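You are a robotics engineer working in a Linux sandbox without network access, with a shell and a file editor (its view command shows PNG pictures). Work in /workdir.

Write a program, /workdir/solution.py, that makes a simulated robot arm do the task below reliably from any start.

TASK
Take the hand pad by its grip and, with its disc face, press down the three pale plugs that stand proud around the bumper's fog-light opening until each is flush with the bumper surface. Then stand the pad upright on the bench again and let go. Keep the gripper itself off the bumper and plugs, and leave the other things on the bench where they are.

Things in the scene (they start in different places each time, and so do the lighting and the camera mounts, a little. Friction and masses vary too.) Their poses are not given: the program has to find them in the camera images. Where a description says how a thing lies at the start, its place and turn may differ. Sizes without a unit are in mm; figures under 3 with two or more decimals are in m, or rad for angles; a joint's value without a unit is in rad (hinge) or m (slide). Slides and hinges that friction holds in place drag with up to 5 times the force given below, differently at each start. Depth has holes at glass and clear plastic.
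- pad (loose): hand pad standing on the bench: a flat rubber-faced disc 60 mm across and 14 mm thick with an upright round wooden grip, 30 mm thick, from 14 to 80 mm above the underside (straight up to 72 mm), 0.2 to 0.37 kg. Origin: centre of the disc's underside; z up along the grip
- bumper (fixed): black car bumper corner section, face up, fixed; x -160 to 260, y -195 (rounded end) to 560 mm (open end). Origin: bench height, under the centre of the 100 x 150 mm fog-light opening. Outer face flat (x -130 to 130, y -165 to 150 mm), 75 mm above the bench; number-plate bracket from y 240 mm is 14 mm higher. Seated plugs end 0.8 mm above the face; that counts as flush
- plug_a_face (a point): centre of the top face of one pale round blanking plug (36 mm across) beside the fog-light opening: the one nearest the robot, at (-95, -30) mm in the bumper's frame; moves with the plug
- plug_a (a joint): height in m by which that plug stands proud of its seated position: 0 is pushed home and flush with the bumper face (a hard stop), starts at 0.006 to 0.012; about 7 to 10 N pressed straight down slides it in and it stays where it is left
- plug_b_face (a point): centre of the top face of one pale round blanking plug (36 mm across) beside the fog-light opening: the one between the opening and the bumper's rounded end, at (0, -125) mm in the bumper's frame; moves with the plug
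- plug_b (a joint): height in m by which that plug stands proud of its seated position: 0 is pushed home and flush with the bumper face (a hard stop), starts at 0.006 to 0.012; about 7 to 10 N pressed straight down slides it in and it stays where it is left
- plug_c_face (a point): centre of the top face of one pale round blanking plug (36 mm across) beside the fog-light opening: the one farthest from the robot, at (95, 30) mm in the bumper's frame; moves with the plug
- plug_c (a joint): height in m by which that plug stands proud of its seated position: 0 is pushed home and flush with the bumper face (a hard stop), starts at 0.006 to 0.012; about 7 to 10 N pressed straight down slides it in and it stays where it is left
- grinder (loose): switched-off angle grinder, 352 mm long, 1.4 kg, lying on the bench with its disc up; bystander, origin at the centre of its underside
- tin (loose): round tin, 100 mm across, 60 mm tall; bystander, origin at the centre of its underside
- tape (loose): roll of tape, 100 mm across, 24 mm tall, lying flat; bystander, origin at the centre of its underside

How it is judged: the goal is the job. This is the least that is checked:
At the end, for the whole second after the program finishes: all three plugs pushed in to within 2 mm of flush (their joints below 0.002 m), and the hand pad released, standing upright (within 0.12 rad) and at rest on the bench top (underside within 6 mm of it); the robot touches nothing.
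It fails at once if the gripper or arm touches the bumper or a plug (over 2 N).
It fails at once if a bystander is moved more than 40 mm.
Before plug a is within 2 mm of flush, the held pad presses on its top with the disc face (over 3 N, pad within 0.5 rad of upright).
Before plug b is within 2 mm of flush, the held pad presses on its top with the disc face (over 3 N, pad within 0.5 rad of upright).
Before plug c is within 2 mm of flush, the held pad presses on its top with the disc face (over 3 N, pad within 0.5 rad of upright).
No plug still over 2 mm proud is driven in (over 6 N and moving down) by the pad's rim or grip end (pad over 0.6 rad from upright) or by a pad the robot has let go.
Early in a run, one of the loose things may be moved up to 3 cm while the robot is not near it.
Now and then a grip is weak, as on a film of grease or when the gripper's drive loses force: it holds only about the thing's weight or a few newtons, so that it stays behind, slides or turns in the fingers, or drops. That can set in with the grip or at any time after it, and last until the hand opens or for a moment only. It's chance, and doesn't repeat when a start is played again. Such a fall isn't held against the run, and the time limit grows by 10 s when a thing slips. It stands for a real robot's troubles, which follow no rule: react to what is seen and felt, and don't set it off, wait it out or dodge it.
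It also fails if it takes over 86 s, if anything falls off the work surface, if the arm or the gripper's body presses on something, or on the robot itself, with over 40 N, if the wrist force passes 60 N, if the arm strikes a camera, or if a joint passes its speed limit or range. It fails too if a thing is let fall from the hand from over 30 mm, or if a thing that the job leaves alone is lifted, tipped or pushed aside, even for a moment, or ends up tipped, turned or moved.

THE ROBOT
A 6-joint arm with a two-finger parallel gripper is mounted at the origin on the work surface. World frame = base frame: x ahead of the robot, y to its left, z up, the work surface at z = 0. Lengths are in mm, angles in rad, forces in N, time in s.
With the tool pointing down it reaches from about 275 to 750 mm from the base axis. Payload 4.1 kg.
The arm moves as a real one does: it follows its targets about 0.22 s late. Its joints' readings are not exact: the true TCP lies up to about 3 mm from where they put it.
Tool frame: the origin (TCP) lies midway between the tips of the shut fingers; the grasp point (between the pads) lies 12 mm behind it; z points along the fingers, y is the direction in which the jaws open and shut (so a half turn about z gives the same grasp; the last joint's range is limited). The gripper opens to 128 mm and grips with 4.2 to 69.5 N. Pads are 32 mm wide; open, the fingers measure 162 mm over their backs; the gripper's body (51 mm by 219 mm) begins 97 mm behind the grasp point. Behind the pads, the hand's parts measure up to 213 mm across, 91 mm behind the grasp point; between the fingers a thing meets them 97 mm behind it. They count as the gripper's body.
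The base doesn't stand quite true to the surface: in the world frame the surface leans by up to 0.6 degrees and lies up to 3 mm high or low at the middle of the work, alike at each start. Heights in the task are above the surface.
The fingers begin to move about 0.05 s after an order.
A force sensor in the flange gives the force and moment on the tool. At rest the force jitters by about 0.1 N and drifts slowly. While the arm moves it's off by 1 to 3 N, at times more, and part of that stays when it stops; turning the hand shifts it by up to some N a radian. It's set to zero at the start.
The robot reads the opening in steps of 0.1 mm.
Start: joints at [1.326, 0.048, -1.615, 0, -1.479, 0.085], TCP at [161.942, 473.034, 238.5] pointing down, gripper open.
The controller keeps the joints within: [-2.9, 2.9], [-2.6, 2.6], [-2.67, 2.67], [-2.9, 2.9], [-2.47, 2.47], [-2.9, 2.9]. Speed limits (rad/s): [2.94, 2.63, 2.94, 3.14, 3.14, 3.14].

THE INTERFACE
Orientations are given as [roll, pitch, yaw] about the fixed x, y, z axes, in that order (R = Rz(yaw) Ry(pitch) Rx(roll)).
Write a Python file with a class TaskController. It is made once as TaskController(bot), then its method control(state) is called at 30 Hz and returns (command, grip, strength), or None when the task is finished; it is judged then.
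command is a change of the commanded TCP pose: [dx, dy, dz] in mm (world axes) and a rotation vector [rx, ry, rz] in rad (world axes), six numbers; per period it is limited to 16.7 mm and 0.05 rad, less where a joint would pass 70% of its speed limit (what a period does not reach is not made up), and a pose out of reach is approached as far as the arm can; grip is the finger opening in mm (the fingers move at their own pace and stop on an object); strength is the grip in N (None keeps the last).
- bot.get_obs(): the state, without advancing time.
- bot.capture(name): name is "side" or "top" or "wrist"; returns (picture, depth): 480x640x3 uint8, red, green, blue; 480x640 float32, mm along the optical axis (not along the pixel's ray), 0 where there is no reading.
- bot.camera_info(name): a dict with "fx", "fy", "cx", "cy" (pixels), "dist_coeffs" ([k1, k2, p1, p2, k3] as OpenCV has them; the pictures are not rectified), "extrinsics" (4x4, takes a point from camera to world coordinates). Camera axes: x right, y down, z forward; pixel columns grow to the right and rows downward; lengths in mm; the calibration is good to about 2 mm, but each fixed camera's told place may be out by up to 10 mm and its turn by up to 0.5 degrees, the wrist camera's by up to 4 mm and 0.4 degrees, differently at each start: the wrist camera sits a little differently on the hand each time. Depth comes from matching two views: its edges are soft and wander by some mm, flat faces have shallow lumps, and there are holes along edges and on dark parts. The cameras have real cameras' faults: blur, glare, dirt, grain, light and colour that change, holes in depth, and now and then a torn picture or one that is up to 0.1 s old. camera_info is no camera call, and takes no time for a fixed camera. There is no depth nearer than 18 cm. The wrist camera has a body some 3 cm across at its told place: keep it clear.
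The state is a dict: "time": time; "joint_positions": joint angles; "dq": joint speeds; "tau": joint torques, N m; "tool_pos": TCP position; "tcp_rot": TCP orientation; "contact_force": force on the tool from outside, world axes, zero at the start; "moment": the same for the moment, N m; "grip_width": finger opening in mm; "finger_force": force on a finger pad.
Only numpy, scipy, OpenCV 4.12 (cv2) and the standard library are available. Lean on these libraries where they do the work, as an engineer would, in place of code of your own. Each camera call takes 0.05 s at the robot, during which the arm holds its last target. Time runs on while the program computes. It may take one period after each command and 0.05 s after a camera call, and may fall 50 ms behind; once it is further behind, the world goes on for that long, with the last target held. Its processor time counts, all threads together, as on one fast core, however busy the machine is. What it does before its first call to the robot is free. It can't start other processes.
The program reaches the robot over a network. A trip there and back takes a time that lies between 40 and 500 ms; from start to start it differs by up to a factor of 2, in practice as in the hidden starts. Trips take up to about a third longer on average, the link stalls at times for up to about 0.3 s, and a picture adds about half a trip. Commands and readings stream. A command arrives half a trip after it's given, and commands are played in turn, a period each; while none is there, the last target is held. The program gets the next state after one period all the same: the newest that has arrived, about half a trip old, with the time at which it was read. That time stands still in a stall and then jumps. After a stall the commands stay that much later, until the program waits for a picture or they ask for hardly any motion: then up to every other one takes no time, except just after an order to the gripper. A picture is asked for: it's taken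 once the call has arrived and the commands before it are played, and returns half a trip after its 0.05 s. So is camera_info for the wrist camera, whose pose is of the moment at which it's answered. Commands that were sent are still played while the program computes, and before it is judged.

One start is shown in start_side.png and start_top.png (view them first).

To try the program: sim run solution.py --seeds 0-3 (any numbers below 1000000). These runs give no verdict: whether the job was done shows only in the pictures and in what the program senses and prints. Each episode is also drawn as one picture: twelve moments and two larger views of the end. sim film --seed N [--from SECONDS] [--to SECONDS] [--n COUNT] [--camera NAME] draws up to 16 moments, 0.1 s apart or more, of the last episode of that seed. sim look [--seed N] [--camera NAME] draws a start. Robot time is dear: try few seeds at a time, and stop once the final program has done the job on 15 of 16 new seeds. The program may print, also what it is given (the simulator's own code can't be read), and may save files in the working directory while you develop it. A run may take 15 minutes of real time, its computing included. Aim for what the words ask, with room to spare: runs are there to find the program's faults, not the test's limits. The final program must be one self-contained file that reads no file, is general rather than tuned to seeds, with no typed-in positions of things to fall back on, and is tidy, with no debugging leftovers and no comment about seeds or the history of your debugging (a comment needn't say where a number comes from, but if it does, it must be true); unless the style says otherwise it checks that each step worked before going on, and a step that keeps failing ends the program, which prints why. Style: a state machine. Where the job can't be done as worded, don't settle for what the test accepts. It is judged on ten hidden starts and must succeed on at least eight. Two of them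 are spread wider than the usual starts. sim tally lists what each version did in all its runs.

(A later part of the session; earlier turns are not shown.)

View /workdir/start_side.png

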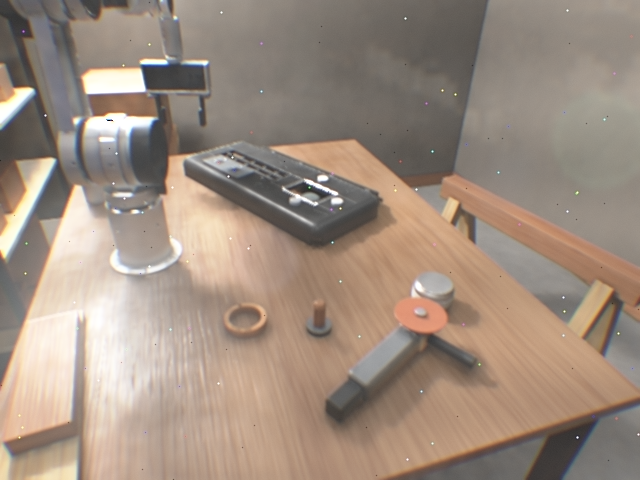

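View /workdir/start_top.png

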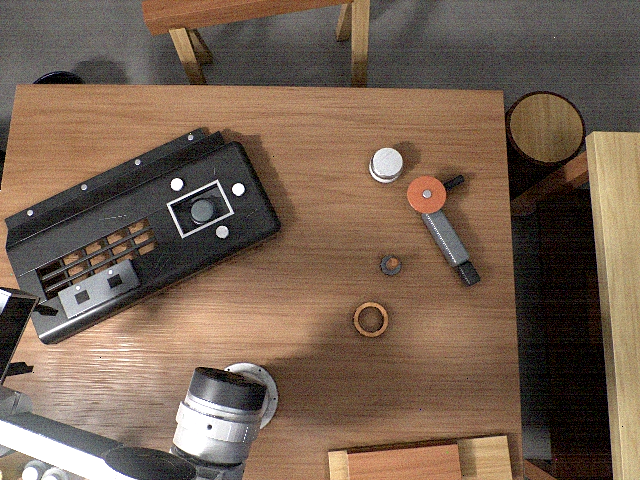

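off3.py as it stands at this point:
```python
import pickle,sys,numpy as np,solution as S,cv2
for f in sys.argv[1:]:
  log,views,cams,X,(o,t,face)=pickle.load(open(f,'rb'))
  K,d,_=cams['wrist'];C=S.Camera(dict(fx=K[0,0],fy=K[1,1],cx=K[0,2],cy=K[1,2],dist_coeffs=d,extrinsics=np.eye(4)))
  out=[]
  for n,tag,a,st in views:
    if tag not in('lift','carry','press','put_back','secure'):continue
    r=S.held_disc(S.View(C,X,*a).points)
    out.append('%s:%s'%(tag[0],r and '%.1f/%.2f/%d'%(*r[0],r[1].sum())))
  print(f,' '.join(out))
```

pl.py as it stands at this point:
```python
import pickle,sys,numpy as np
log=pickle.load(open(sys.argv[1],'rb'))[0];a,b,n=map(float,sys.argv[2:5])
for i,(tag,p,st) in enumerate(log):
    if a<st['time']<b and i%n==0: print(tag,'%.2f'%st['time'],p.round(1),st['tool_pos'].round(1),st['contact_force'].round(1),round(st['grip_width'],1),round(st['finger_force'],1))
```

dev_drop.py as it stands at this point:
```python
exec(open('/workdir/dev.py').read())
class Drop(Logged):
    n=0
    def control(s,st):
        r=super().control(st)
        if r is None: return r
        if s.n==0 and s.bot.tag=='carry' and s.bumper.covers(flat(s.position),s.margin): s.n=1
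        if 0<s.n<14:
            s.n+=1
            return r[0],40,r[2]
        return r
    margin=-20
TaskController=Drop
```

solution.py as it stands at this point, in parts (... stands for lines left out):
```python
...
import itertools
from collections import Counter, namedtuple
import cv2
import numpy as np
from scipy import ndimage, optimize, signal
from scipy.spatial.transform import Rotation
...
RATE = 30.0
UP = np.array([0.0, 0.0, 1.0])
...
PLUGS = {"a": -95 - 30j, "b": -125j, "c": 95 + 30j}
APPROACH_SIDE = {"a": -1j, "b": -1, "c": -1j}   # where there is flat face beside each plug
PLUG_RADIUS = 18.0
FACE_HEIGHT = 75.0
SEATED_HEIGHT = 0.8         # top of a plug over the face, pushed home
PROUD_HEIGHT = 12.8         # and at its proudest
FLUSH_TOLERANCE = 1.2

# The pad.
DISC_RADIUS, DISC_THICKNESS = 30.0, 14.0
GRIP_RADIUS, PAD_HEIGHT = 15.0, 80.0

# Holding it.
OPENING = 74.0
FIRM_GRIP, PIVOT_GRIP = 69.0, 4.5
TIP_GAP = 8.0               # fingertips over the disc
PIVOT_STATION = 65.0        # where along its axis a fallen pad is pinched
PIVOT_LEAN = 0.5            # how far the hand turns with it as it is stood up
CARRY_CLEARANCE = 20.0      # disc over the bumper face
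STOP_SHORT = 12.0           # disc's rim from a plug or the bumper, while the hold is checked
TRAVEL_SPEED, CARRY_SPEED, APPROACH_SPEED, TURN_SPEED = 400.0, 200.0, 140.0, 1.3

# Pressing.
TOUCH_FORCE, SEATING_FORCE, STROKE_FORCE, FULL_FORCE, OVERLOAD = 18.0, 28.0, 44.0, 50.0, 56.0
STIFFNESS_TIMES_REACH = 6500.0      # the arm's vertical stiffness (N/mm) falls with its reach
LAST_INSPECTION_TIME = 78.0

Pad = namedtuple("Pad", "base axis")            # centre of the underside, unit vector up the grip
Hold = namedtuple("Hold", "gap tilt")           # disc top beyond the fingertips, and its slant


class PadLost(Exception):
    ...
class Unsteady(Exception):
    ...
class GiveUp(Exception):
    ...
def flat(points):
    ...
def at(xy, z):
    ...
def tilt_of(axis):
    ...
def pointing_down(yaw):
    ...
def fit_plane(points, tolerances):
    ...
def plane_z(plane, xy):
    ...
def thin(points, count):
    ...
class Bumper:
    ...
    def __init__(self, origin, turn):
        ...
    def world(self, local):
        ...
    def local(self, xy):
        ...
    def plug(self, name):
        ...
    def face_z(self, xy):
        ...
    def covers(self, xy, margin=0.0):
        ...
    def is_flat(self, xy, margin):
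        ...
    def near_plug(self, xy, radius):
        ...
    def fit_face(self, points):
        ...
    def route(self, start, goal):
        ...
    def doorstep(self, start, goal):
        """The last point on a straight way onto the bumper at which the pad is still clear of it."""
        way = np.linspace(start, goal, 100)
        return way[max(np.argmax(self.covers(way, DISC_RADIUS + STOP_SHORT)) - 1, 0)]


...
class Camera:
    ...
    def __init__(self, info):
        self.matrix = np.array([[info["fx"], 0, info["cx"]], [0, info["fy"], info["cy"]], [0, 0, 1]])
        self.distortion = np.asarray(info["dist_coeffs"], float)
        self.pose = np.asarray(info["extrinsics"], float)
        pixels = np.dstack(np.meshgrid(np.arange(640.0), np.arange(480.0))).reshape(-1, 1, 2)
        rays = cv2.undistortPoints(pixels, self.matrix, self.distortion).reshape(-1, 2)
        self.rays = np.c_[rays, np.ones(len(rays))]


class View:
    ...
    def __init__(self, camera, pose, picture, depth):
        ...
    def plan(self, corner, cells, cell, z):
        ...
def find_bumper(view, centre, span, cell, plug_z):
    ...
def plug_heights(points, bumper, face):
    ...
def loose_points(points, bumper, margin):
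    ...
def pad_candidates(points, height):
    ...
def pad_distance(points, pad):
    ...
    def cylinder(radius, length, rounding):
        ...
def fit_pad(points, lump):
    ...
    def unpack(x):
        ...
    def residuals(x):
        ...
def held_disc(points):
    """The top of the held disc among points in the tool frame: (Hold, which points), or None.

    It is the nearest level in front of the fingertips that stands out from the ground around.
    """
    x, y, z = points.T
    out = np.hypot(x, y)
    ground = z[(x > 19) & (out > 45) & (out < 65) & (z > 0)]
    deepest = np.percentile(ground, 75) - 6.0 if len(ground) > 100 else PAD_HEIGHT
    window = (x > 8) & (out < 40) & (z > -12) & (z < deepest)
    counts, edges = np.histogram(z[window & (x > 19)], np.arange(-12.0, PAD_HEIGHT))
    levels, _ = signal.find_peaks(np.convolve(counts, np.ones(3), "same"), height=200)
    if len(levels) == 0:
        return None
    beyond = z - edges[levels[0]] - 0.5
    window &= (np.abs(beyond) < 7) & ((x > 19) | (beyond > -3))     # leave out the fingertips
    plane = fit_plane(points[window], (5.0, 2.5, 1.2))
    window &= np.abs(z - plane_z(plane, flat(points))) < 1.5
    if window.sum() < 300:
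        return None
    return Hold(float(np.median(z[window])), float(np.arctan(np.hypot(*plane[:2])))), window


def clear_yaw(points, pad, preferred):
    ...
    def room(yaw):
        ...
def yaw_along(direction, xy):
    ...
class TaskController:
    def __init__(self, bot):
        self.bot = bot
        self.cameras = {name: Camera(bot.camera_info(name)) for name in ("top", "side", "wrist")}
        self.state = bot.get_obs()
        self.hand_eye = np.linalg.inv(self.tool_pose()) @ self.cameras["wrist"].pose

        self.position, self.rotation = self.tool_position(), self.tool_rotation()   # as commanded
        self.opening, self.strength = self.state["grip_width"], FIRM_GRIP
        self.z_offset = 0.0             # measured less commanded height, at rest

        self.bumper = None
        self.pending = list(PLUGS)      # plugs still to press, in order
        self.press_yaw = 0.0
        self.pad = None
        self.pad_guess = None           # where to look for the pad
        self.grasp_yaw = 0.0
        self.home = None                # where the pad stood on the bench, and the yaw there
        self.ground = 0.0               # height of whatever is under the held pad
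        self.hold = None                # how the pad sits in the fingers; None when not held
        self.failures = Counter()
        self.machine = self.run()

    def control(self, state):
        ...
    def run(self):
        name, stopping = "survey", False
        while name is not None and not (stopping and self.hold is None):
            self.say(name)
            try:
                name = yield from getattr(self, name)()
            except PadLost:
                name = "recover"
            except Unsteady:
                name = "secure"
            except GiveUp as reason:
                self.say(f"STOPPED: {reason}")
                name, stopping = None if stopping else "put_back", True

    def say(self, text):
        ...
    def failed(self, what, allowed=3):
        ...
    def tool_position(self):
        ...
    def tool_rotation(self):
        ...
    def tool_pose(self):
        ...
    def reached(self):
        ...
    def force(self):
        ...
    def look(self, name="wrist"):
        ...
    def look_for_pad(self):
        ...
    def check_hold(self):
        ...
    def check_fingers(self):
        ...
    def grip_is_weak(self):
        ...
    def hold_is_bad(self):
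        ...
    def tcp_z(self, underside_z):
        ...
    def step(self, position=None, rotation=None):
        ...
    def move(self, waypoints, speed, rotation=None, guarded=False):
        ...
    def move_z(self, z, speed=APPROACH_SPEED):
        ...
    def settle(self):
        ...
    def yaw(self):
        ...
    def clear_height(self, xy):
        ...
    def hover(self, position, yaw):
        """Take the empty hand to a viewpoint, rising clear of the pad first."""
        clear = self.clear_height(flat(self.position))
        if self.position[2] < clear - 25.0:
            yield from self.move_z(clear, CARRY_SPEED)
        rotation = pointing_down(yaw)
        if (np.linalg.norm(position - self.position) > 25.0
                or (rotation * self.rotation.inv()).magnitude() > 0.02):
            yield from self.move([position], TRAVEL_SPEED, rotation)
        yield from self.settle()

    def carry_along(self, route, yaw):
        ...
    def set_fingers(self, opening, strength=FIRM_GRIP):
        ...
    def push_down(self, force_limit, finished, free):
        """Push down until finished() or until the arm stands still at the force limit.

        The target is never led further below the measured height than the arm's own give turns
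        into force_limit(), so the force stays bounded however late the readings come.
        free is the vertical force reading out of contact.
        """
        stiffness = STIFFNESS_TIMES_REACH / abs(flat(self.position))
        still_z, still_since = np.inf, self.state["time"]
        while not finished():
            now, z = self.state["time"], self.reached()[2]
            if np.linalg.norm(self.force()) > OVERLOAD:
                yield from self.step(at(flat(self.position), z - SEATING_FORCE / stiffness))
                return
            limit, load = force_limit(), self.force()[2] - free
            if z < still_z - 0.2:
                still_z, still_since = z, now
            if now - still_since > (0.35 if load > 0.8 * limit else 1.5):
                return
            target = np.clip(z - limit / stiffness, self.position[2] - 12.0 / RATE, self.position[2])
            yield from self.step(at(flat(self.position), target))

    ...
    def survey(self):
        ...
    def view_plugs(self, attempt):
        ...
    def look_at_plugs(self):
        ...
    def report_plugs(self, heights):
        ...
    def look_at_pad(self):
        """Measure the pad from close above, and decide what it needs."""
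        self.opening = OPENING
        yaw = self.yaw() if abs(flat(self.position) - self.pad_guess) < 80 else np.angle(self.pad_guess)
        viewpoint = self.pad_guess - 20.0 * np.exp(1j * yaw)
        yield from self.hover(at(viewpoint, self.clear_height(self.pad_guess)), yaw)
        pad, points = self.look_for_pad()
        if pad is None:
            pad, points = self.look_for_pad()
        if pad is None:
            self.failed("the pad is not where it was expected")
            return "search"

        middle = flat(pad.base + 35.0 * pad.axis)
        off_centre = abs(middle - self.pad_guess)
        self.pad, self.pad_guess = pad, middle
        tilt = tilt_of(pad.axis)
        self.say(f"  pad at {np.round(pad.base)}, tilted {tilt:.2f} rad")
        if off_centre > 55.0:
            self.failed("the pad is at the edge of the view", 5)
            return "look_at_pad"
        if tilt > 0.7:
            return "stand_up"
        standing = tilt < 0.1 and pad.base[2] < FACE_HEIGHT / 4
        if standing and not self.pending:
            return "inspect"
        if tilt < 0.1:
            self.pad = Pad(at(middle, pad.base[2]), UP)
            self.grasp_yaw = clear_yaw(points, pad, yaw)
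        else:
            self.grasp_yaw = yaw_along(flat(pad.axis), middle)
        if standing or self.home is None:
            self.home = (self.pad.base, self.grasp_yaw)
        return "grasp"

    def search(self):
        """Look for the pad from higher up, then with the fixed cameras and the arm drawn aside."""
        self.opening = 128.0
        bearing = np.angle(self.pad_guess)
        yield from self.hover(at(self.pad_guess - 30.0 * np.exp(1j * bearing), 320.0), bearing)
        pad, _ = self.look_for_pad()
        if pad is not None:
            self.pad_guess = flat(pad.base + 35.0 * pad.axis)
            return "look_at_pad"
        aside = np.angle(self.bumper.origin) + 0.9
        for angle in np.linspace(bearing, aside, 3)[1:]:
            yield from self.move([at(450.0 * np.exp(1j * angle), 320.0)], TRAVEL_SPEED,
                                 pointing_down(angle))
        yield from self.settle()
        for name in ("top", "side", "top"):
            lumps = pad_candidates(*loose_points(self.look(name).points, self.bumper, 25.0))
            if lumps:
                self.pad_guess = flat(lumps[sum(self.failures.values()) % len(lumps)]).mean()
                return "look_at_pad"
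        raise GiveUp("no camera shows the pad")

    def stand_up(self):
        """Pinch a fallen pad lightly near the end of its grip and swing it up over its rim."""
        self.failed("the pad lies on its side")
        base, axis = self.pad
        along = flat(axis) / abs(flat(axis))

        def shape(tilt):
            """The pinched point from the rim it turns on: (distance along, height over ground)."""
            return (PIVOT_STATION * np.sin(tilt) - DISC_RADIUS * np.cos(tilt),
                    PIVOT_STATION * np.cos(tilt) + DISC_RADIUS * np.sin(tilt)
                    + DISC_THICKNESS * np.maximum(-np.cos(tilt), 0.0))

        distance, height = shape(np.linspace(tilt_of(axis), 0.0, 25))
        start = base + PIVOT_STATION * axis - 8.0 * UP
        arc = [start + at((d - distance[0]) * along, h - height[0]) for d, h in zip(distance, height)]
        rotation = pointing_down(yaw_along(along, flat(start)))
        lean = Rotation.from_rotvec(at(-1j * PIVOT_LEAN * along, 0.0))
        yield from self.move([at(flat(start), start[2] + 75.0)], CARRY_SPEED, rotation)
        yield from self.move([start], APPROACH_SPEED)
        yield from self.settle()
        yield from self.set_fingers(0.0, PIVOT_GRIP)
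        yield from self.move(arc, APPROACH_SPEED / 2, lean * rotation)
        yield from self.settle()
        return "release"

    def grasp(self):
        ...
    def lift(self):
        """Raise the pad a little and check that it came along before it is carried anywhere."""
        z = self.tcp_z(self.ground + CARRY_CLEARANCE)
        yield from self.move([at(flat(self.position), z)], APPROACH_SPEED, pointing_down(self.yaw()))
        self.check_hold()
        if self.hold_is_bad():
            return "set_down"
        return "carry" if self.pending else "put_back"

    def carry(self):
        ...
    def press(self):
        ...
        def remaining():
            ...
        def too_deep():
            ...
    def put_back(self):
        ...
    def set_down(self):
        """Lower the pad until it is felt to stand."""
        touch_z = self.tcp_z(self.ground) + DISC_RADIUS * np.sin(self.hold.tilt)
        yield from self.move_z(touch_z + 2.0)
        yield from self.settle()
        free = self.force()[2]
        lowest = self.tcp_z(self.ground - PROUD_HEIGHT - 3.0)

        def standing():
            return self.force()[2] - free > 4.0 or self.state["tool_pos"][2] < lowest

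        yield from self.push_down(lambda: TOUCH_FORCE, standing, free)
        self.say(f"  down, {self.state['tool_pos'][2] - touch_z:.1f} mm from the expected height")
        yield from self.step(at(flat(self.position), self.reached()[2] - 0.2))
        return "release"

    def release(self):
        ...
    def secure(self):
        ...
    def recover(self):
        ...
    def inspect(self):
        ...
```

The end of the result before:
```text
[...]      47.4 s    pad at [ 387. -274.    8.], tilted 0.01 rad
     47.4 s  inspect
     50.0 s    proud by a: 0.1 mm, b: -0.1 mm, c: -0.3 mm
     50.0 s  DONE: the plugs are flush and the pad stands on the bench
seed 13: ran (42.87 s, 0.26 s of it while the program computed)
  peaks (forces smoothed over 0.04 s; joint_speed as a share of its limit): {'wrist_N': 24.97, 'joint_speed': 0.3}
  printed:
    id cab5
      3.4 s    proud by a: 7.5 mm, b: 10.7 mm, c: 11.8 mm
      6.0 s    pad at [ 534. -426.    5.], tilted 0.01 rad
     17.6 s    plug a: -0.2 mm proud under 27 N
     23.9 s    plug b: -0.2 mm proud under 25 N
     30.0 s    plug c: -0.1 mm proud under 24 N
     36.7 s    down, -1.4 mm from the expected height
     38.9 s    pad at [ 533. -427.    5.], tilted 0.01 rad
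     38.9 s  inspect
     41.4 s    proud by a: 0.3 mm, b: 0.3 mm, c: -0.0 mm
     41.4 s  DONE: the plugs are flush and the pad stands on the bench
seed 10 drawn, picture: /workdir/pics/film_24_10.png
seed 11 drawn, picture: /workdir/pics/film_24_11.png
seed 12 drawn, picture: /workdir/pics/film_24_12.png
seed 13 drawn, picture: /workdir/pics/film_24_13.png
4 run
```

```bash
cd /workdir; python3 - <<'E'
exec(open('ed.py').read())
rep("FIRM_GRIP, PIVOT_GRIP = 69.0, 4.5","FIRM_GRIP, LOWERING_GRIP, PIVOT_GRIP = 69.0, 16.0, 4.5")
rep("clear = self.clear_height(flat(self.position))","clear = max(self.clear_height(flat(self.position)), self.clear_height(self.pad_guess))")
rep('''        """Lower the pad until it is felt to stand."""
''','''        """Lower the pad until it is felt to stand, gripped so that it can give way if early."""
        self.strength = LOWERING_GRIP
''')
rep("if standing or self.home is None:","if self.home is None:")
rep("""        standing = tilt < 0.1 and pad.base[2] < FACE_HEIGHT / 4
        if standing and not self.pending:
""","""        if tilt < 0.1 and pad.base[2] < FACE_HEIGHT / 4 and not self.pending:
""")
rep("""                name, stopping = None if stopping else "put_back", True
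""","""                name = None if stopping else "put_back"
                stopping, self.pending = True, []
""")
rep("""        name, stopping = "survey", False""",'''        """Step through the states. After giving up, a pad that is still held is put back."""
        name, stopping = "survey", False''')
rep("""        aside = np.angle""","""        self.empty_spots.append(self.pad_guess)
        aside = np.angle""")
rep("""            if lumps:
                self.pad_guess = flat(lumps[sum(self.failures.values()) % len(lumps)]).mean()
                return "look_at_pad"
""","""            for spot in (flat(lump).mean() for lump in lumps):
                if min(abs(spot - empty) for empty in self.empty_spots) > 60.0:
                    self.pad_guess = spot
                    return "look_at_pad"
""")
rep("""        raise GiveUp("no camera shows the pad")""","""        self.failed("no camera shows the pad", 1)
        return "look_at_pad\"""")
rep("        self.grasp_yaw = 0.0\n","        self.empty_spots = []           # where it was looked for in vain\n        self.grasp_yaw = 0.0\n")
rep("""    counts, edges = np.histogram(z[window & (x > 19)], np.arange(-12.0, PAD_HEIGHT))
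    levels, _ = signal.find_peaks(np.convolve(counts, np.ones(3), "same"), height=200)
""","""    counts, edges = np.histogram(z[window & (x > 20)], np.arange(-12.0, PAD_HEIGHT))
    counts = np.convolve(counts, np.ones(3), "same")
    levels, _ = signal.find_peaks(counts, height=max(200, 0.35 * counts.max()))
""")
rep("""        yaw = self.yaw() if abs(flat(self.position) - self.pad_guess) < 80 else np.angle(self.pad_guess)
""","""        close_by = abs(flat(self.position) - self.pad_guess) < 80.0
        yaw = self.yaw() if close_by else np.angle(self.pad_guess)
""")
rep("""            target = np.clip(z - limit / stiffness, self.position[2] - 12.0 / RATE, self.position[2])
""","""            last = self.position[2]
            target = np.clip(z - limit / stiffness, last - PUSH_SPEED / RATE, last)
""")
rep("STIFFNESS_TIMES_REACH = 6500.0 ","PUSH_SPEED = 12.0\nSTIFFNESS_TIMES_REACH = 6500.0 ")
rep("LAST_INSPECTION_TIME = 78.0","LAST_INSPECTION_TIME = 78.0         # later than this, only the check at each press is relied on")
rep("""        arc = [start + at((d - distance[0]) * along, h - height[0]) for d, h in zip(distance, height)]
""","""        arc = [start + at(d * along, h) for d, h in zip(distance - distance[0], height - height[0])]
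""")
rep("""        z = self.tcp_z(self.ground + CARRY_CLEARANCE)
        yield from self.move([at(flat(self.position), z)], APPROACH_SPEED, pointing_down(self.yaw()))
""","""        raised = at(flat(self.position), self.tcp_z(self.ground + CARRY_CLEARANCE))
        yield from self.move([raised], APPROACH_SPEED, pointing_down(self.yaw()))
""")
rep("The last point on a straight way onto the bumper at which the pad is still clear of it.","The last point on a straight way onto the bumper where the pad is still clear of it.")
rep("""        self.matrix = np.array([[info["fx"], 0, info["cx"]], [0, info["fy"], info["cy"]], [0, 0, 1]])
""","""        fx, fy, cx, cy = (info[key] for key in ("fx", "fy", "cx", "cy"))
        self.matrix = np.array([[fx, 0, cx], [0, fy, cy], [0, 0, 1.0]])
""")
save()
E
python3 off3.py data/r*.pkl | grep -oE ":[-0-9.None]+" | sort | uniq -c | tr '\n' ' '
cat > dev_drop2.py <<'E'
exec(open('/workdir/dev.py').read())
class Drop(Logged):
    n=0
    def control(s,st):
        r=super().control(st)
        if r is None: return r
        if s.n==0 and s.bot.tag=='put_back' and not s.bumper.covers(flat(s.position),70): s.n=1
        if 0<s.n<10:
            s.n+=1
            return r[0],36,r[2]
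        return r
TaskController=Drop
E
F='s  (lift|carry|press|grasp|survey|look_at_plugs)$'
sim run dev_drop2.py --seeds 14-15 | grep -vE "$F"
```

```text
      1 :20.8       1 :22.1       1 :23.0       1 :25.9       1 :28.8       1 :32.6       1 :49.7       1 :51.5       2 :7.4       9 :7.5       1 :7.6       8 :7.7       2 :7.8       7 :8.1       7 :8.2       2 :8.3       8 :8.4      17 :8.5      14 :8.6      24 :8.7      19 :8.8      15 :8.9       6 :9.0       1 :9.1 seed 14: ran (38.5 s, 0.17 s of it while the program computed)
  peaks (forces smoothed over 0.04 s; joint_speed as a share of its limit): {'wrist_N': 22.56, 'joint_speed': 0.31}
  printed:
    id 515d
      3.1 s    proud by a: 8.6 mm, b: 11.5 mm, c: 9.3 mm
      3.1 s  look_at_pad
      5.4 s    pad at [ 409. -235.    4.], tilted 0.00 rad
     17.5 s    plug a: -0.3 mm proud under 24 N
     24.3 s    plug b: -0.2 mm proud under 23 N
     30.7 s    plug c: -0.1 mm proud under 23 N
     31.6 s  put_back
     33.6 s  secure
     33.6 s    the carry was broken off
     34.0 s  recover
     34.0 s    the pad dropped out of the fingers
     34.7 s  look_at_pad
     34.9 s    pad at [ 495. -103.    5.], tilted 0.00 rad
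     34.9 s  inspect
     37.1 s    proud by a: -0.2 mm, b: -0.0 mm, c: -0.0 mm
     37.1 s  DONE: the plugs are flush and the pad stands on the bench
seed 15: ran (40.63 s, 0.11 s of it while the program computed)
  peaks (forces smoothed over 0.04 s; joint_speed as a share of its limit): {'wrist_N': 29.88, 'joint_speed': 0.3}
  printed:
    id eef7
      3.2 s    proud by a: 7.9 mm, b: 11.4 mm, c: 8.8 mm
      3.2 s  look_at_pad
      6.2 s    pad at [ 537. -402.    5.], tilted 0.00 rad
     19.7 s    plug a: -0.2 mm proud under 24 N
     26.9 s    plug b: -0.2 mm proud under 23 N
     32.8 s    plug c: -0.2 mm proud under 31 N
     33.7 s  put_back
     35.6 s  secure
     35.6 s    the carry was broken off
     36.0 s  recover
     36.0 s    the pad dropped out of the fingers
     36.7 s  look_at_pad
     37.0 s    pad at [ 562. -105.    6.], tilted 0.00 rad
     37.0 s  inspect
     39.2 s    proud by a: -0.2 mm, b: 0.0 mm, c: -0.1 mm
     39.2 s  DONE: the plugs are flush and the pad stands on the bench
seed 14 drawn, picture: /workdir/pics/film_26_14.png
seed 15 drawn, picture: /workdir/pics/film_26_15.png
2 run
```

```bash
cd /workdir; python3 off3.py data/r*.pkl | grep -E ":(22|23|49|51)\.|None"
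```

```text
data/r141804.pkl l:8.4/0.04/2581 c:51.5/0.00/3677 p:23.0/0.01/4095 l:49.7/0.02/3905 c:8.4/0.04/2548 p:8.4/0.05/2579 l:8.5/0.05/2604 c:8.5/0.04/2598 p:8.5/0.04/2618 l:8.5/0.05/2594 p:8.4/0.04/2600
data/rcb5f.pkl l:7.5/0.04/2615 c:7.5/0.04/2707 c:7.5/0.04/2912 p:22.1/0.01/3557 l:7.4/0.04/2737 c:7.5/0.04/2899 p:7.5/0.03/2795 l:7.4/0.04/2817 c:7.5/0.04/2712 p:7.5/0.05/2923 l:7.5/0.04/2881 p:7.5/0.04/2412
```

```bash
cd /workdir; python3 - <<'E'
import pickle,glob,numpy as np,solution as S
for f in sorted(glob.glob('data/r*.pkl')):
  log,views,cams,X,_=pickle.load(open(f,'rb'))
  K,d,_=cams['wrist'];C=S.Camera(dict(fx=K[0,0],fy=K[1,1],cx=K[0,2],cy=K[1,2],dist_coeffs=d,extrinsics=np.eye(4)))
  o=[]
  for n,tag,a,st in views:
    if tag not in('lift','carry','press','put_back'):continue
    x,y,z=S.View(C,X,*a).points.T
    row=[]
    for x0 in (17,20):
      c=np.convolve(np.histogram(z[(x>x0)&(np.hypot(x,y)<40)],np.arange(-12.,16))[0],np.ones(3),'same');row+=[c[:15].max(),c[15:].max()]
    o.append(row)
  if o: o=np.array(o);print(f,'x>17 finger',o[:,0].max(),'| x>20 finger',o[:,2].max(),'disc',np.sort(o[:,3])[:3])
exec(open('ed.py').read())
rep("""    counts = np.convolve(counts, np.ones(3), "same")
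    levels, _ = signal.find_peaks(counts, height=max(200, 0.35 * counts.max()))
""","""    levels, _ = signal.find_peaks(np.convolve(counts, np.ones(3), "same"), height=200)
""")
save()
E
python3 off3.py data/r*.pkl | grep -oE ":[-0-9.None]+" | sort | uniq -c | tr '\n' ' '
```

```text
data/r141804.pkl x>17 finger 0.0 | x>20 finger 0.0 disc [581. 600. 603.]
data/r141805.pkl x>17 finger 0.0 | x>20 finger 0.0 disc [ 865. 1060. 1090.]
data/r1fb2.pkl x>17 finger 0.0 | x>20 finger 0.0 disc [795. 910. 915.]
data/r302a.pkl x>17 finger 107.0 | x>20 finger 0.0 disc [   0. 1200. 1236.]
data/r3e45.pkl x>17 finger 8.0 | x>20 finger 0.0 disc [1088. 1093. 1180.]
data/r4002.pkl x>17 finger 0.0 | x>20 finger 0.0 disc [1253. 1302. 1317.]
data/r515d.pkl x>17 finger 0.0 | x>20 finger 0.0 disc [1126. 1189. 1225.]
data/r6547.pkl x>17 finger 1.0 | x>20 finger 0.0 disc [1112. 1131. 1259.]
data/rbf16.pkl x>17 finger 0.0 | x>20 finger 0.0 disc [1158. 1179. 1184.]
data/rcab5.pkl x>17 finger 0.0 | x>20 finger 0.0 disc [1086. 1132. 1143.]
data/rcb5f.pkl x>17 finger 0.0 | x>20 finger 0.0 disc [818. 865. 868.]
data/rcfaa.pkl x>17 finger 0.0 | x>20 finger 0.0 disc [   0. 1204. 1209.]
data/rd404.pkl x>17 finger 0.0 | x>20 finger 0.0 disc [   0. 1097. 1140.]
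data/re68f.pkl x>17 finger 0.0 | x>20 finger 0.0 disc [1044. 1050. 1063.]
data/reef7.pkl x>17 finger 0.0 | x>20 finger 0.0 disc [1143. 1174. 1192.]
      1 :20.8       1 :25.9       1 :28.8       1 :32.6       3 :7.4       9 :7.5       1 :7.6       8 :7.7       2 :7.8       7 :8.1      20 :8.2      11 :8.3      11 :8.4      17 :8.5      14 :8.6      24 :8.7      19 :8.8      15 :8.9       6 :9.0       1 :9.1
```

```bash
cd /workdir; cat > dev_mix.py <<'E'
exec(open('/workdir/dev.py').read())
class Mix(Logged):
    a=False;soft=True
    def look_at_pad(s):
        if not s.a: s.a=True;s.pad_guess=130+420j
        return (yield from super().look_at_pad())
    def push_down(s,*a):
        if s.bot.tag=='press' and s.soft: s.soft=False;s.strength=4.2
        return (yield from super().push_down(*a))
TaskController=Mix
E
sim run dev_mix.py --seeds 16-16
```

```text
seed 16: ran (90.49 s, 0.29 s of it while the program computed)
  peaks (forces smoothed over 0.04 s; joint_speed as a share of its limit): {'wrist_N': 33.87, 'joint_speed': 0.5}
  printed:
    id d919
      0.1 s  survey
      0.5 s  look_at_plugs
      3.2 s    proud by a: 11.9 mm, b: 7.9 mm, c: 9.5 mm
      3.2 s  look_at_pad
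      6.2 s    the pad is not where it was expected
      6.2 s  search
      9.8 s  look_at_pad
     13.5 s    pad at [ 470. -341.    5.], tilted 0.00 rad
     13.5 s  grasp
     16.1 s  lift
     17.0 s  carry
     21.0 s  press
     31.6 s    plug a: -0.1 mm proud under 23 N
     31.6 s    disc moved -9 mm and 0.05 rad in the fingers, which grip with 10 N
     31.6 s    the grip did not hold
     32.0 s  release
     32.5 s  look_at_pad
     34.3 s    pad at [418.  95.  81.], tilted 0.00 rad
     34.3 s  grasp
     37.1 s  lift
     38.0 s    disc moved 13 mm and 0.03 rad in the fingers, which grip with 31 N
     38.0 s    the grip did not hold
     38.0 s  set_down
     40.9 s    the arm stopped short of its target
     50.3 s    down, -16.8 mm from the expected height
     50.3 s  release
     50.8 s  look_at_pad
     54.2 s    the arm stopped short of its target
     54.5 s    pad at [417.  96.  81.], tilted 0.01 rad
     54.5 s  grasp
     57.2 s  lift
     58.0 s  carry
     58.9 s  secure
     58.9 s    the carry was broken off
     60.0 s    disc moved 6 mm and 0.03 rad in the fingers, which grip with 69 N
     60.0 s    the grip did not hold
     60.0 s  set_down
     62.5 s    down, -1.3 mm from the expected height
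     62.6 s  release
     63.1 s  look_at_pad
     64.9 s    pad at [469.   7.  80.], tilted 0.00 rad
     64.9 s  grasp
     67.4 s  lift
     68.2 s  carry
     68.9 s  press
     73.2 s    plug b: -0.2 mm proud under 25 N
     73.2 s  lift
     74.1 s  carry
     75.7 s  press
     79.5 s    plug c: -0.1 mm proud under 22 N
     79.5 s  lift
     80.4 s  put_back
     83.8 s  set_down
     86.7 s    down, -0.9 mm from the expected height
     86.7 s  release
     87.2 s  look_at_pad
     89.0 s    pad at [ 471. -341.    5.], tilted 0.01 rad
     89.0 s  inspect
     89.0 s    proud by a: unseen, b: unseen, c: unseen
     89.0 s  DONE: the plugs are flush and the pad stands on the bench
seed 16 drawn, picture: /workdir/pics/film_27_16.png
1 run
```

```bash
cd /workdir; python3 pl.py data/rd919.pkl 21 32 15; python3 pl.py data/rd919.pkl 36.5 42 4; python3 pl.py data/rd919.pkl 42 55 20;python3 pl.py data/rd919.pkl 57.5 61 4; python3 off3.py data/rd919.pkl
```

```text
press 21.05 [429.7  33.8 123.6] [431.1  32.2 124.7] [-2.6  0.3 -2.6] 28.9 69.0
press 21.55 [419.4  83.3 122.7] [428.4  40.5 123.5] [-3.4 -0.8 -3.2] 28.9 69.0
press 22.05 [417.6  92.2 117.8] [418.6  89.  121.3] [-3.   1.1 -3.2] 29.8 4.2
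press 22.55 [417.6  92.2 113.7] [417.9  92.3 117.2] [-2.5  0.  -3.4] 29.8 4.2
press 23.05 [417.6  92.2 111. ] [418.5  92.6 114.5] [-3.3  0.5  8.2] 29.8 4.2
press 23.55 [417.6  92.2 108.8] [418.8  92.7 112.3] [-2.1  0.1  8.3] 29.8 4.2
press 24.05 [417.6  92.2 106.4] [418.8  92.7 109.9] [-2.2  0.5  8.4] 29.8 4.2
press 24.55 [417.6  92.2 104. ] [418.8  92.7 107.5] [-2.5  0.9  7.8] 29.8 4.2
press 25.05 [417.6  92.2 102.9] [418.9  92.7 105.4] [-3.1  1.6  9.5] 29.8 5.0
press 25.55 [417.6  92.2 102.1] [418.9  92.7 104.5] [-3.2  1.3  9.4] 29.8 5.0
press 26.05 [417.6  92.2 101.1] [418.9  92.7 103.6] [-3.2  1.4  9.5] 29.8 5.0
press 26.55 [417.6  92.2 100.1] [418.9  92.7 102.6] [-3.   2.1  9. ] 29.8 5.0
press 27.05 [417.6  92.2  99.2] [418.9  92.7 101.6] [-2.4  2.1  9.5] 29.8 5.0
press 27.55 [417.6  92.2  98.2] [418.9  92.7 100.7] [-2.7  1.9  9.9] 29.8 5.0
press 28.05 [417.6  92.2  97.3] [418.9  92.7  99.7] [-2.6  1.6  9.4] 29.8 5.0
press 28.55 [417.6  92.2  96.3] [418.9  92.8  98.7] [-2.9  0.9  9.6] 29.8 5.0
press 29.05 [417.6  92.2  95.3] [418.9  92.8  97.7] [-3.   1.2  9.6] 29.8 5.0
press 29.55 [417.6  92.2  94.3] [418.9  92.8  96.8] [-3.2  1.4  9.4] 29.8 5.0
press 30.05 [417.6  92.2  93.4] [418.9  92.8  95.8] [-3.1  1.2  9.5] 29.8 5.0
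press 30.55 [417.6  92.2  92.4] [418.9  92.8  94.8] [-3.8  1.   9.7] 29.8 5.0
press 31.05 [417.6  92.2  92. ] [418.9  92.8  94.4] [-5.6  0.6 18.7] 29.8 9.3
press 31.84 [417.6  92.2  93.6] [418.9  92.8  94.4] [-6.5  0.4 21. ] 29.8 10.1
grasp 36.57 [417.8  94.8 103.2] [418.7  95.5 104.9] [-2.8  2.1  0. ] 74.1 0.0
grasp 36.70 [417.8  94.8 103.2] [418.4  95.4 104.5] [-2.9  1.8  0.3] 74.1 0.0
grasp 36.83 [417.8  94.8 103.2] [418.2  95.4 104.2] [-2.7  2.4  0.2] 62.4 0.0
grasp 36.97 [417.8  94.8 103.2] [418.1  95.3 104. ] [-3.1  2.4  0.2] 35.5 0.0
grasp 37.10 [417.8  94.8 103.2] [418.2  95.3 104. ] [-3.9  1.9  5.1] 28.9 69.0
lift 37.23 [417.8  94.8 104.2] [418.1  95.3 103.9] [-2.8  2.5  2.1] 29.4 31.8
lift 37.37 [417.8  94.8 111.8] [418.1  95.3 103.8] [-2.9  2.3  2.4] 29.4 30.8
lift 37.50 [417.8  94.8 121.2] [418.1  95.3 103.8] [-2.9  2.6  2.5] 29.4 30.8
lift 37.63 [417.8  94.8 123.2] [416.4  94.7 104.8] [-3.1  2.  -2.9] 29.4 30.8
set_down 38.06 [417.8  94.8 122.6] [418.7  95.5 123.8] [-2.5  2.1 -1.1] 29.4 30.8
set_down 38.19 [417.8  94.8 120.4] [418.2  95.3 123.8] [-2.1  2.   0.7] 29.7 16.0
set_down 38.33 [417.8  94.8 119.3] [418.2  95.3 123.7] [-2.5  2.1  3.7] 29.7 16.0
set_down 38.46 [417.8  94.8 119.3] [418.3  95.3 123.7] [-4.4  1.8 19.1] 29.7 16.0
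set_down 38.59 [417.8  94.8 119.3] [418.6  95.4 123.4] [-7.5  1.6 30.3] 29.7 16.0
set_down 38.73 [417.8  94.8 119.3] [418.9  95.4 123.1] [-9.   0.1 31. ] 29.7 16.0
set_down 38.86 [417.8  94.8 119.3] [419.   95.4 122.9] [-9.1  0.8 32.1] 29.7 16.0
set_down 38.99 [417.8  94.8 119.3] [419.   95.4 122.9] [-9.1  0.5 32.5] 29.7 16.0
set_down 39.12 [417.8  94.8 119.3] [419.   95.4 122.9] [-9.2  0.3 32.7] 29.7 16.0
set_down 39.26 [417.8  94.8 119.3] [419.   95.4 122.9] [-9.3  0.4 32.4] 29.7 16.0
set_down 39.39 [417.8  94.8 119.3] [419.   95.4 122.9] [-9.3  0.4 32.5] 29.7 16.0
set_down 39.52 [417.8  94.8 119.3] [419.   95.4 122.9] [-9.2  0.5 32.6] 29.7 16.0
set_down 39.66 [417.8  94.8 119.3] [419.   95.4 122.9] [-9.2  0.4 32.7] 29.7 16.0
set_down 39.79 [417.8  94.8 119.3] [419.   95.4 122.9] [-9.2  0.4 32.5] 29.7 16.0
set_down 39.92 [417.8  94.8 119.3] [419.   95.4 122.9] [-9.2  0.6 32.5] 29.7 16.0
set_down 40.06 [417.8  94.8 119.3] [419.   95.4 122.9] [-9.1  0.5 32.5] 29.7 16.0
set_down 40.19 [417.8  94.8 119.3] [419.   95.4 122.9] [-9.2  0.5 32.4] 29.7 16.0
set_down 40.33 [417.8  94.8 119.3] [419.   95.4 122.9] [-9.2  0.3 32.6] 29.7 16.0
set_down 40.46 [417.8  94.8 119.3] [419.   95.4 122.9] [-9.3  0.5 32.5] 29.7 16.0
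set_down 40.59 [417.8  94.8 119.3] [419.   95.4 122.9] [-9.1  0.5 32.7] 29.7 16.0
set_down 40.73 [417.8  94.8 119.3] [419.   95.4 122.9] [-9.1  0.6 32.6] 29.7 16.0
set_down 40.86 [419.   95.4 121.7] [419.   95.4 122.9] [-9.4  0.5 32.4] 29.7 16.0
set_down 40.99 [419.   95.4 121. ] [419.   95.4 122.9] [-9.2  0.4 32.5] 29.7 16.0
set_down 41.12 [419.   95.4 121. ] [419.   95.4 122.9] [-9.4  0.4 32.6] 29.7 16.0
set_down 41.26 [419.   95.4 120.3] [419.2  95.3 122.3] [-8.2 -0.3 26.9] 29.7 16.0
set_down 41.39 [419.   95.4 119.8] [419.3  95.3 121.7] [-7.5 -0.8 29.9] 29.7 16.0
set_down 41.52 [419.   95.4 119.7] [419.4  95.3 121.7] [-7.7 -0.4 27.5] 29.7 16.0
set_down 41.66 [419.   95.4 119.2] [419.5  95.2 121.1] [-6.7 -0.5 31.4] 29.7 16.0
set_down 41.79 [419.   95.4 118.8] [419.5  95.2 120.7] [-6.1 -0.6 27.8] 29.7 16.0
set_down 41.92 [419.   95.4 118.5] [419.6  95.2 120.5] [-6.  -0.9 31.1] 29.7 16.0
set_down 42.59 [419.   95.4 116.7] [419.8  95.1 118.6] [-5.5 -2.2 32.3] 29.7 16.0
set_down 43.26 [419.   95.4 115.1] [420.   95.1 117. ] [-5.  -2.2 29.9] 29.7 16.0
set_down 43.92 [419.   95.4 113.5] [420.1  95.1 115.5] [-4.1 -2.3 29.4] 29.7 16.0
set_down 44.59 [419.   95.4 111.9] [420.2  95.  113.9] [-4.3 -3.3 29.9] 29.7 16.0
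set_down 45.26 [419.   95.4 110.4] [420.2  95.  112.3] [-4.3 -3.3 31.6] 29.7 16.0
set_down 45.92 [419.   95.4 108.8] [420.2  95.  110.8] [-4.  -2.5 28.8] 29.7 16.0
set_down 46.59 [419.   95.4 107.3] [420.3  95.  109.2] [-4.3 -2.8 31.6] 29.7 16.0
set_down 47.26 [419.   95.4 105.7] [420.3  95.  107.7] [-4. -3. 34.] 29.7 16.0
set_down 47.92 [419.   95.4 104.1] [420.3  95.  106.1] [-3.7 -3.3 30.2] 29.7 16.0
set_down 48.59 [419.   95.4 102.6] [420.3  95.  104.6] [-3.5 -4.2 32.3] 29.7 16.0
set_down 49.26 [419.   95.4 101. ] [420.3  95.  103. ] [-4.4 -3.4 32.3] 29.7 16.0
set_down 49.92 [419.   95.4  99.4] [420.3  95.  101.4] [-4.5 -3.7 30.8] 29.7 16.0
release 50.59 [419.   95.4  99.5] [419.6  95.5  99. ] [-1.2  3.2  1.7] 35.5 0.0
look_at_pad 51.26 [419.   95.4 152.3] [417.4  95.1  97.9] [-3.3  2.7 -0.3] 74.1 0.0
look_at_pad 51.92 [419.   95.4 205. ] [420.7  96.2 195.5] [-3.2  2.4  1.8] 74.1 0.0
look_at_pad 52.59 [419.   95.4 205. ] [417.7  95.3 202.3] [-2.7  2.5  0.3] 74.1 0.0
look_at_pad 53.26 [419.   95.4 205. ] [417.9  95.3 202.7] [-2.8  2.3  0.2] 74.1 0.0
look_at_pad 53.92 [419.   95.4 205. ] [417.9  95.3 202.7] [-3.1  2.3  0.2] 74.1 0.0
grasp 54.88 [417.4  96.  189.4] [417.9  95.3 202.7] [-2.9  2.4  0.4] 74.1 0.0
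lift 57.55 [417.2  96.2 121. ] [417.4  96.2 104. ] [-3.5  1.7  6.1] 28.9 69.0
lift 57.68 [417.2  96.2 123. ] [415.9  95.7 105. ] [-3.4  2.1 -3.3] 28.9 69.0
carry 58.11 [417.7  94.7 123. ] [418.   96.4 123.7] [-2.8  2.3 -3. ] 28.9 69.0
carry 58.24 [421.1  82.5 123. ] [417.3  96.2 123.6] [-2.6  2.  -2.6] 28.9 69.0
carry 58.38 [427.7  59.4 123.2] [417.1  96.1 123.5] [-1.8  2.5 -2.4] 28.9 69.0
carry 58.51 [434.6  34.9 123.3] [418.   92.5 123.5] [-2.9  3.1 -2.4] 28.9 69.0
carry 58.64 [444.9  14.6 123.3] [421.9  79.3 123.7] [-3.3  3.9 -2.8] 28.9 69.0
carry 58.77 [461.9   7.  123.3] [428.   58.4 123.9] [-3.7  2.1 -3. ] 28.9 69.0
secure 58.91 [469.7   6.3 123.3] [435.3  35.7 124.1] [-3.4  1.9 -1.9] 29.5 21.6
secure 59.04 [469.7   6.3 123.3] [446.4  18.1 124.6] [-5.   0.5 -2.7] 28.9 69.0
secure 59.17 [469.7   6.3 123.3] [460.3   9.9 124.3] [-1.3  1.3 -2.6] 28.9 69.0
secure 59.31 [469.7   6.3 123.3] [466.8   7.4 122.9] [-2.9  1.5 -2.7] 28.9 69.0
secure 59.44 [469.7   6.3 123.3] [467.7   6.9 123. ] [-2.9  1.1 -2.7] 28.9 69.0
secure 59.58 [469.7   6.3 123.3] [468.6   6.8 124. ] [-3.2  1.  -2.4] 28.9 69.0
set_down 59.71 [469.7   6.3 123.3] [469.5   6.6 124.7] [-1.9  1.1 -3.1] 28.9 69.0
set_down 60.21 [469.7   6.3 121.5] [469.6   6.3 124.1] [-2.5  1.3 -3.3] 28.9 69.0
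set_down 60.34 [469.7   6.3 115.3] [469.7   6.3 124.1] [-2.1  1.3 -3.1] 29.7 16.0
set_down 60.48 [469.7   6.3 112.2] [470.1   6.4 124. ] [-2.2  1.2 -2.7] 29.7 16.0
set_down 60.61 [469.7   6.3 112.2] [471.    6.5 121.8] [-2.   0.9 -2.3] 29.7 16.0
set_down 60.74 [469.7   6.3 112.2] [469.6   6.3 116.2] [-2.4  1.4 -2.8] 29.7 16.0
set_down 60.88 [469.7   6.3 112.2] [468.8   6.2 113. ] [-2.7  0.8 -3.4] 29.7 16.0
data/rd919.pkl l:8.6/0.04/3192 c:8.6/0.03/3176 c:8.6/0.03/2957 p:-1.2/0.05/3008 l:21.2/0.03/2598 l:8.4/0.03/3032 s:14.3/0.03/2884 l:8.7/0.03/3066 c:8.7/0.04/3132 p:8.8/0.03/3055 l:8.7/0.03/3069 c:8.8/0.03/2985 p:8.8/0.04/3131 l:8.8/0.03/3107 p:8.7/0.03/3137
```

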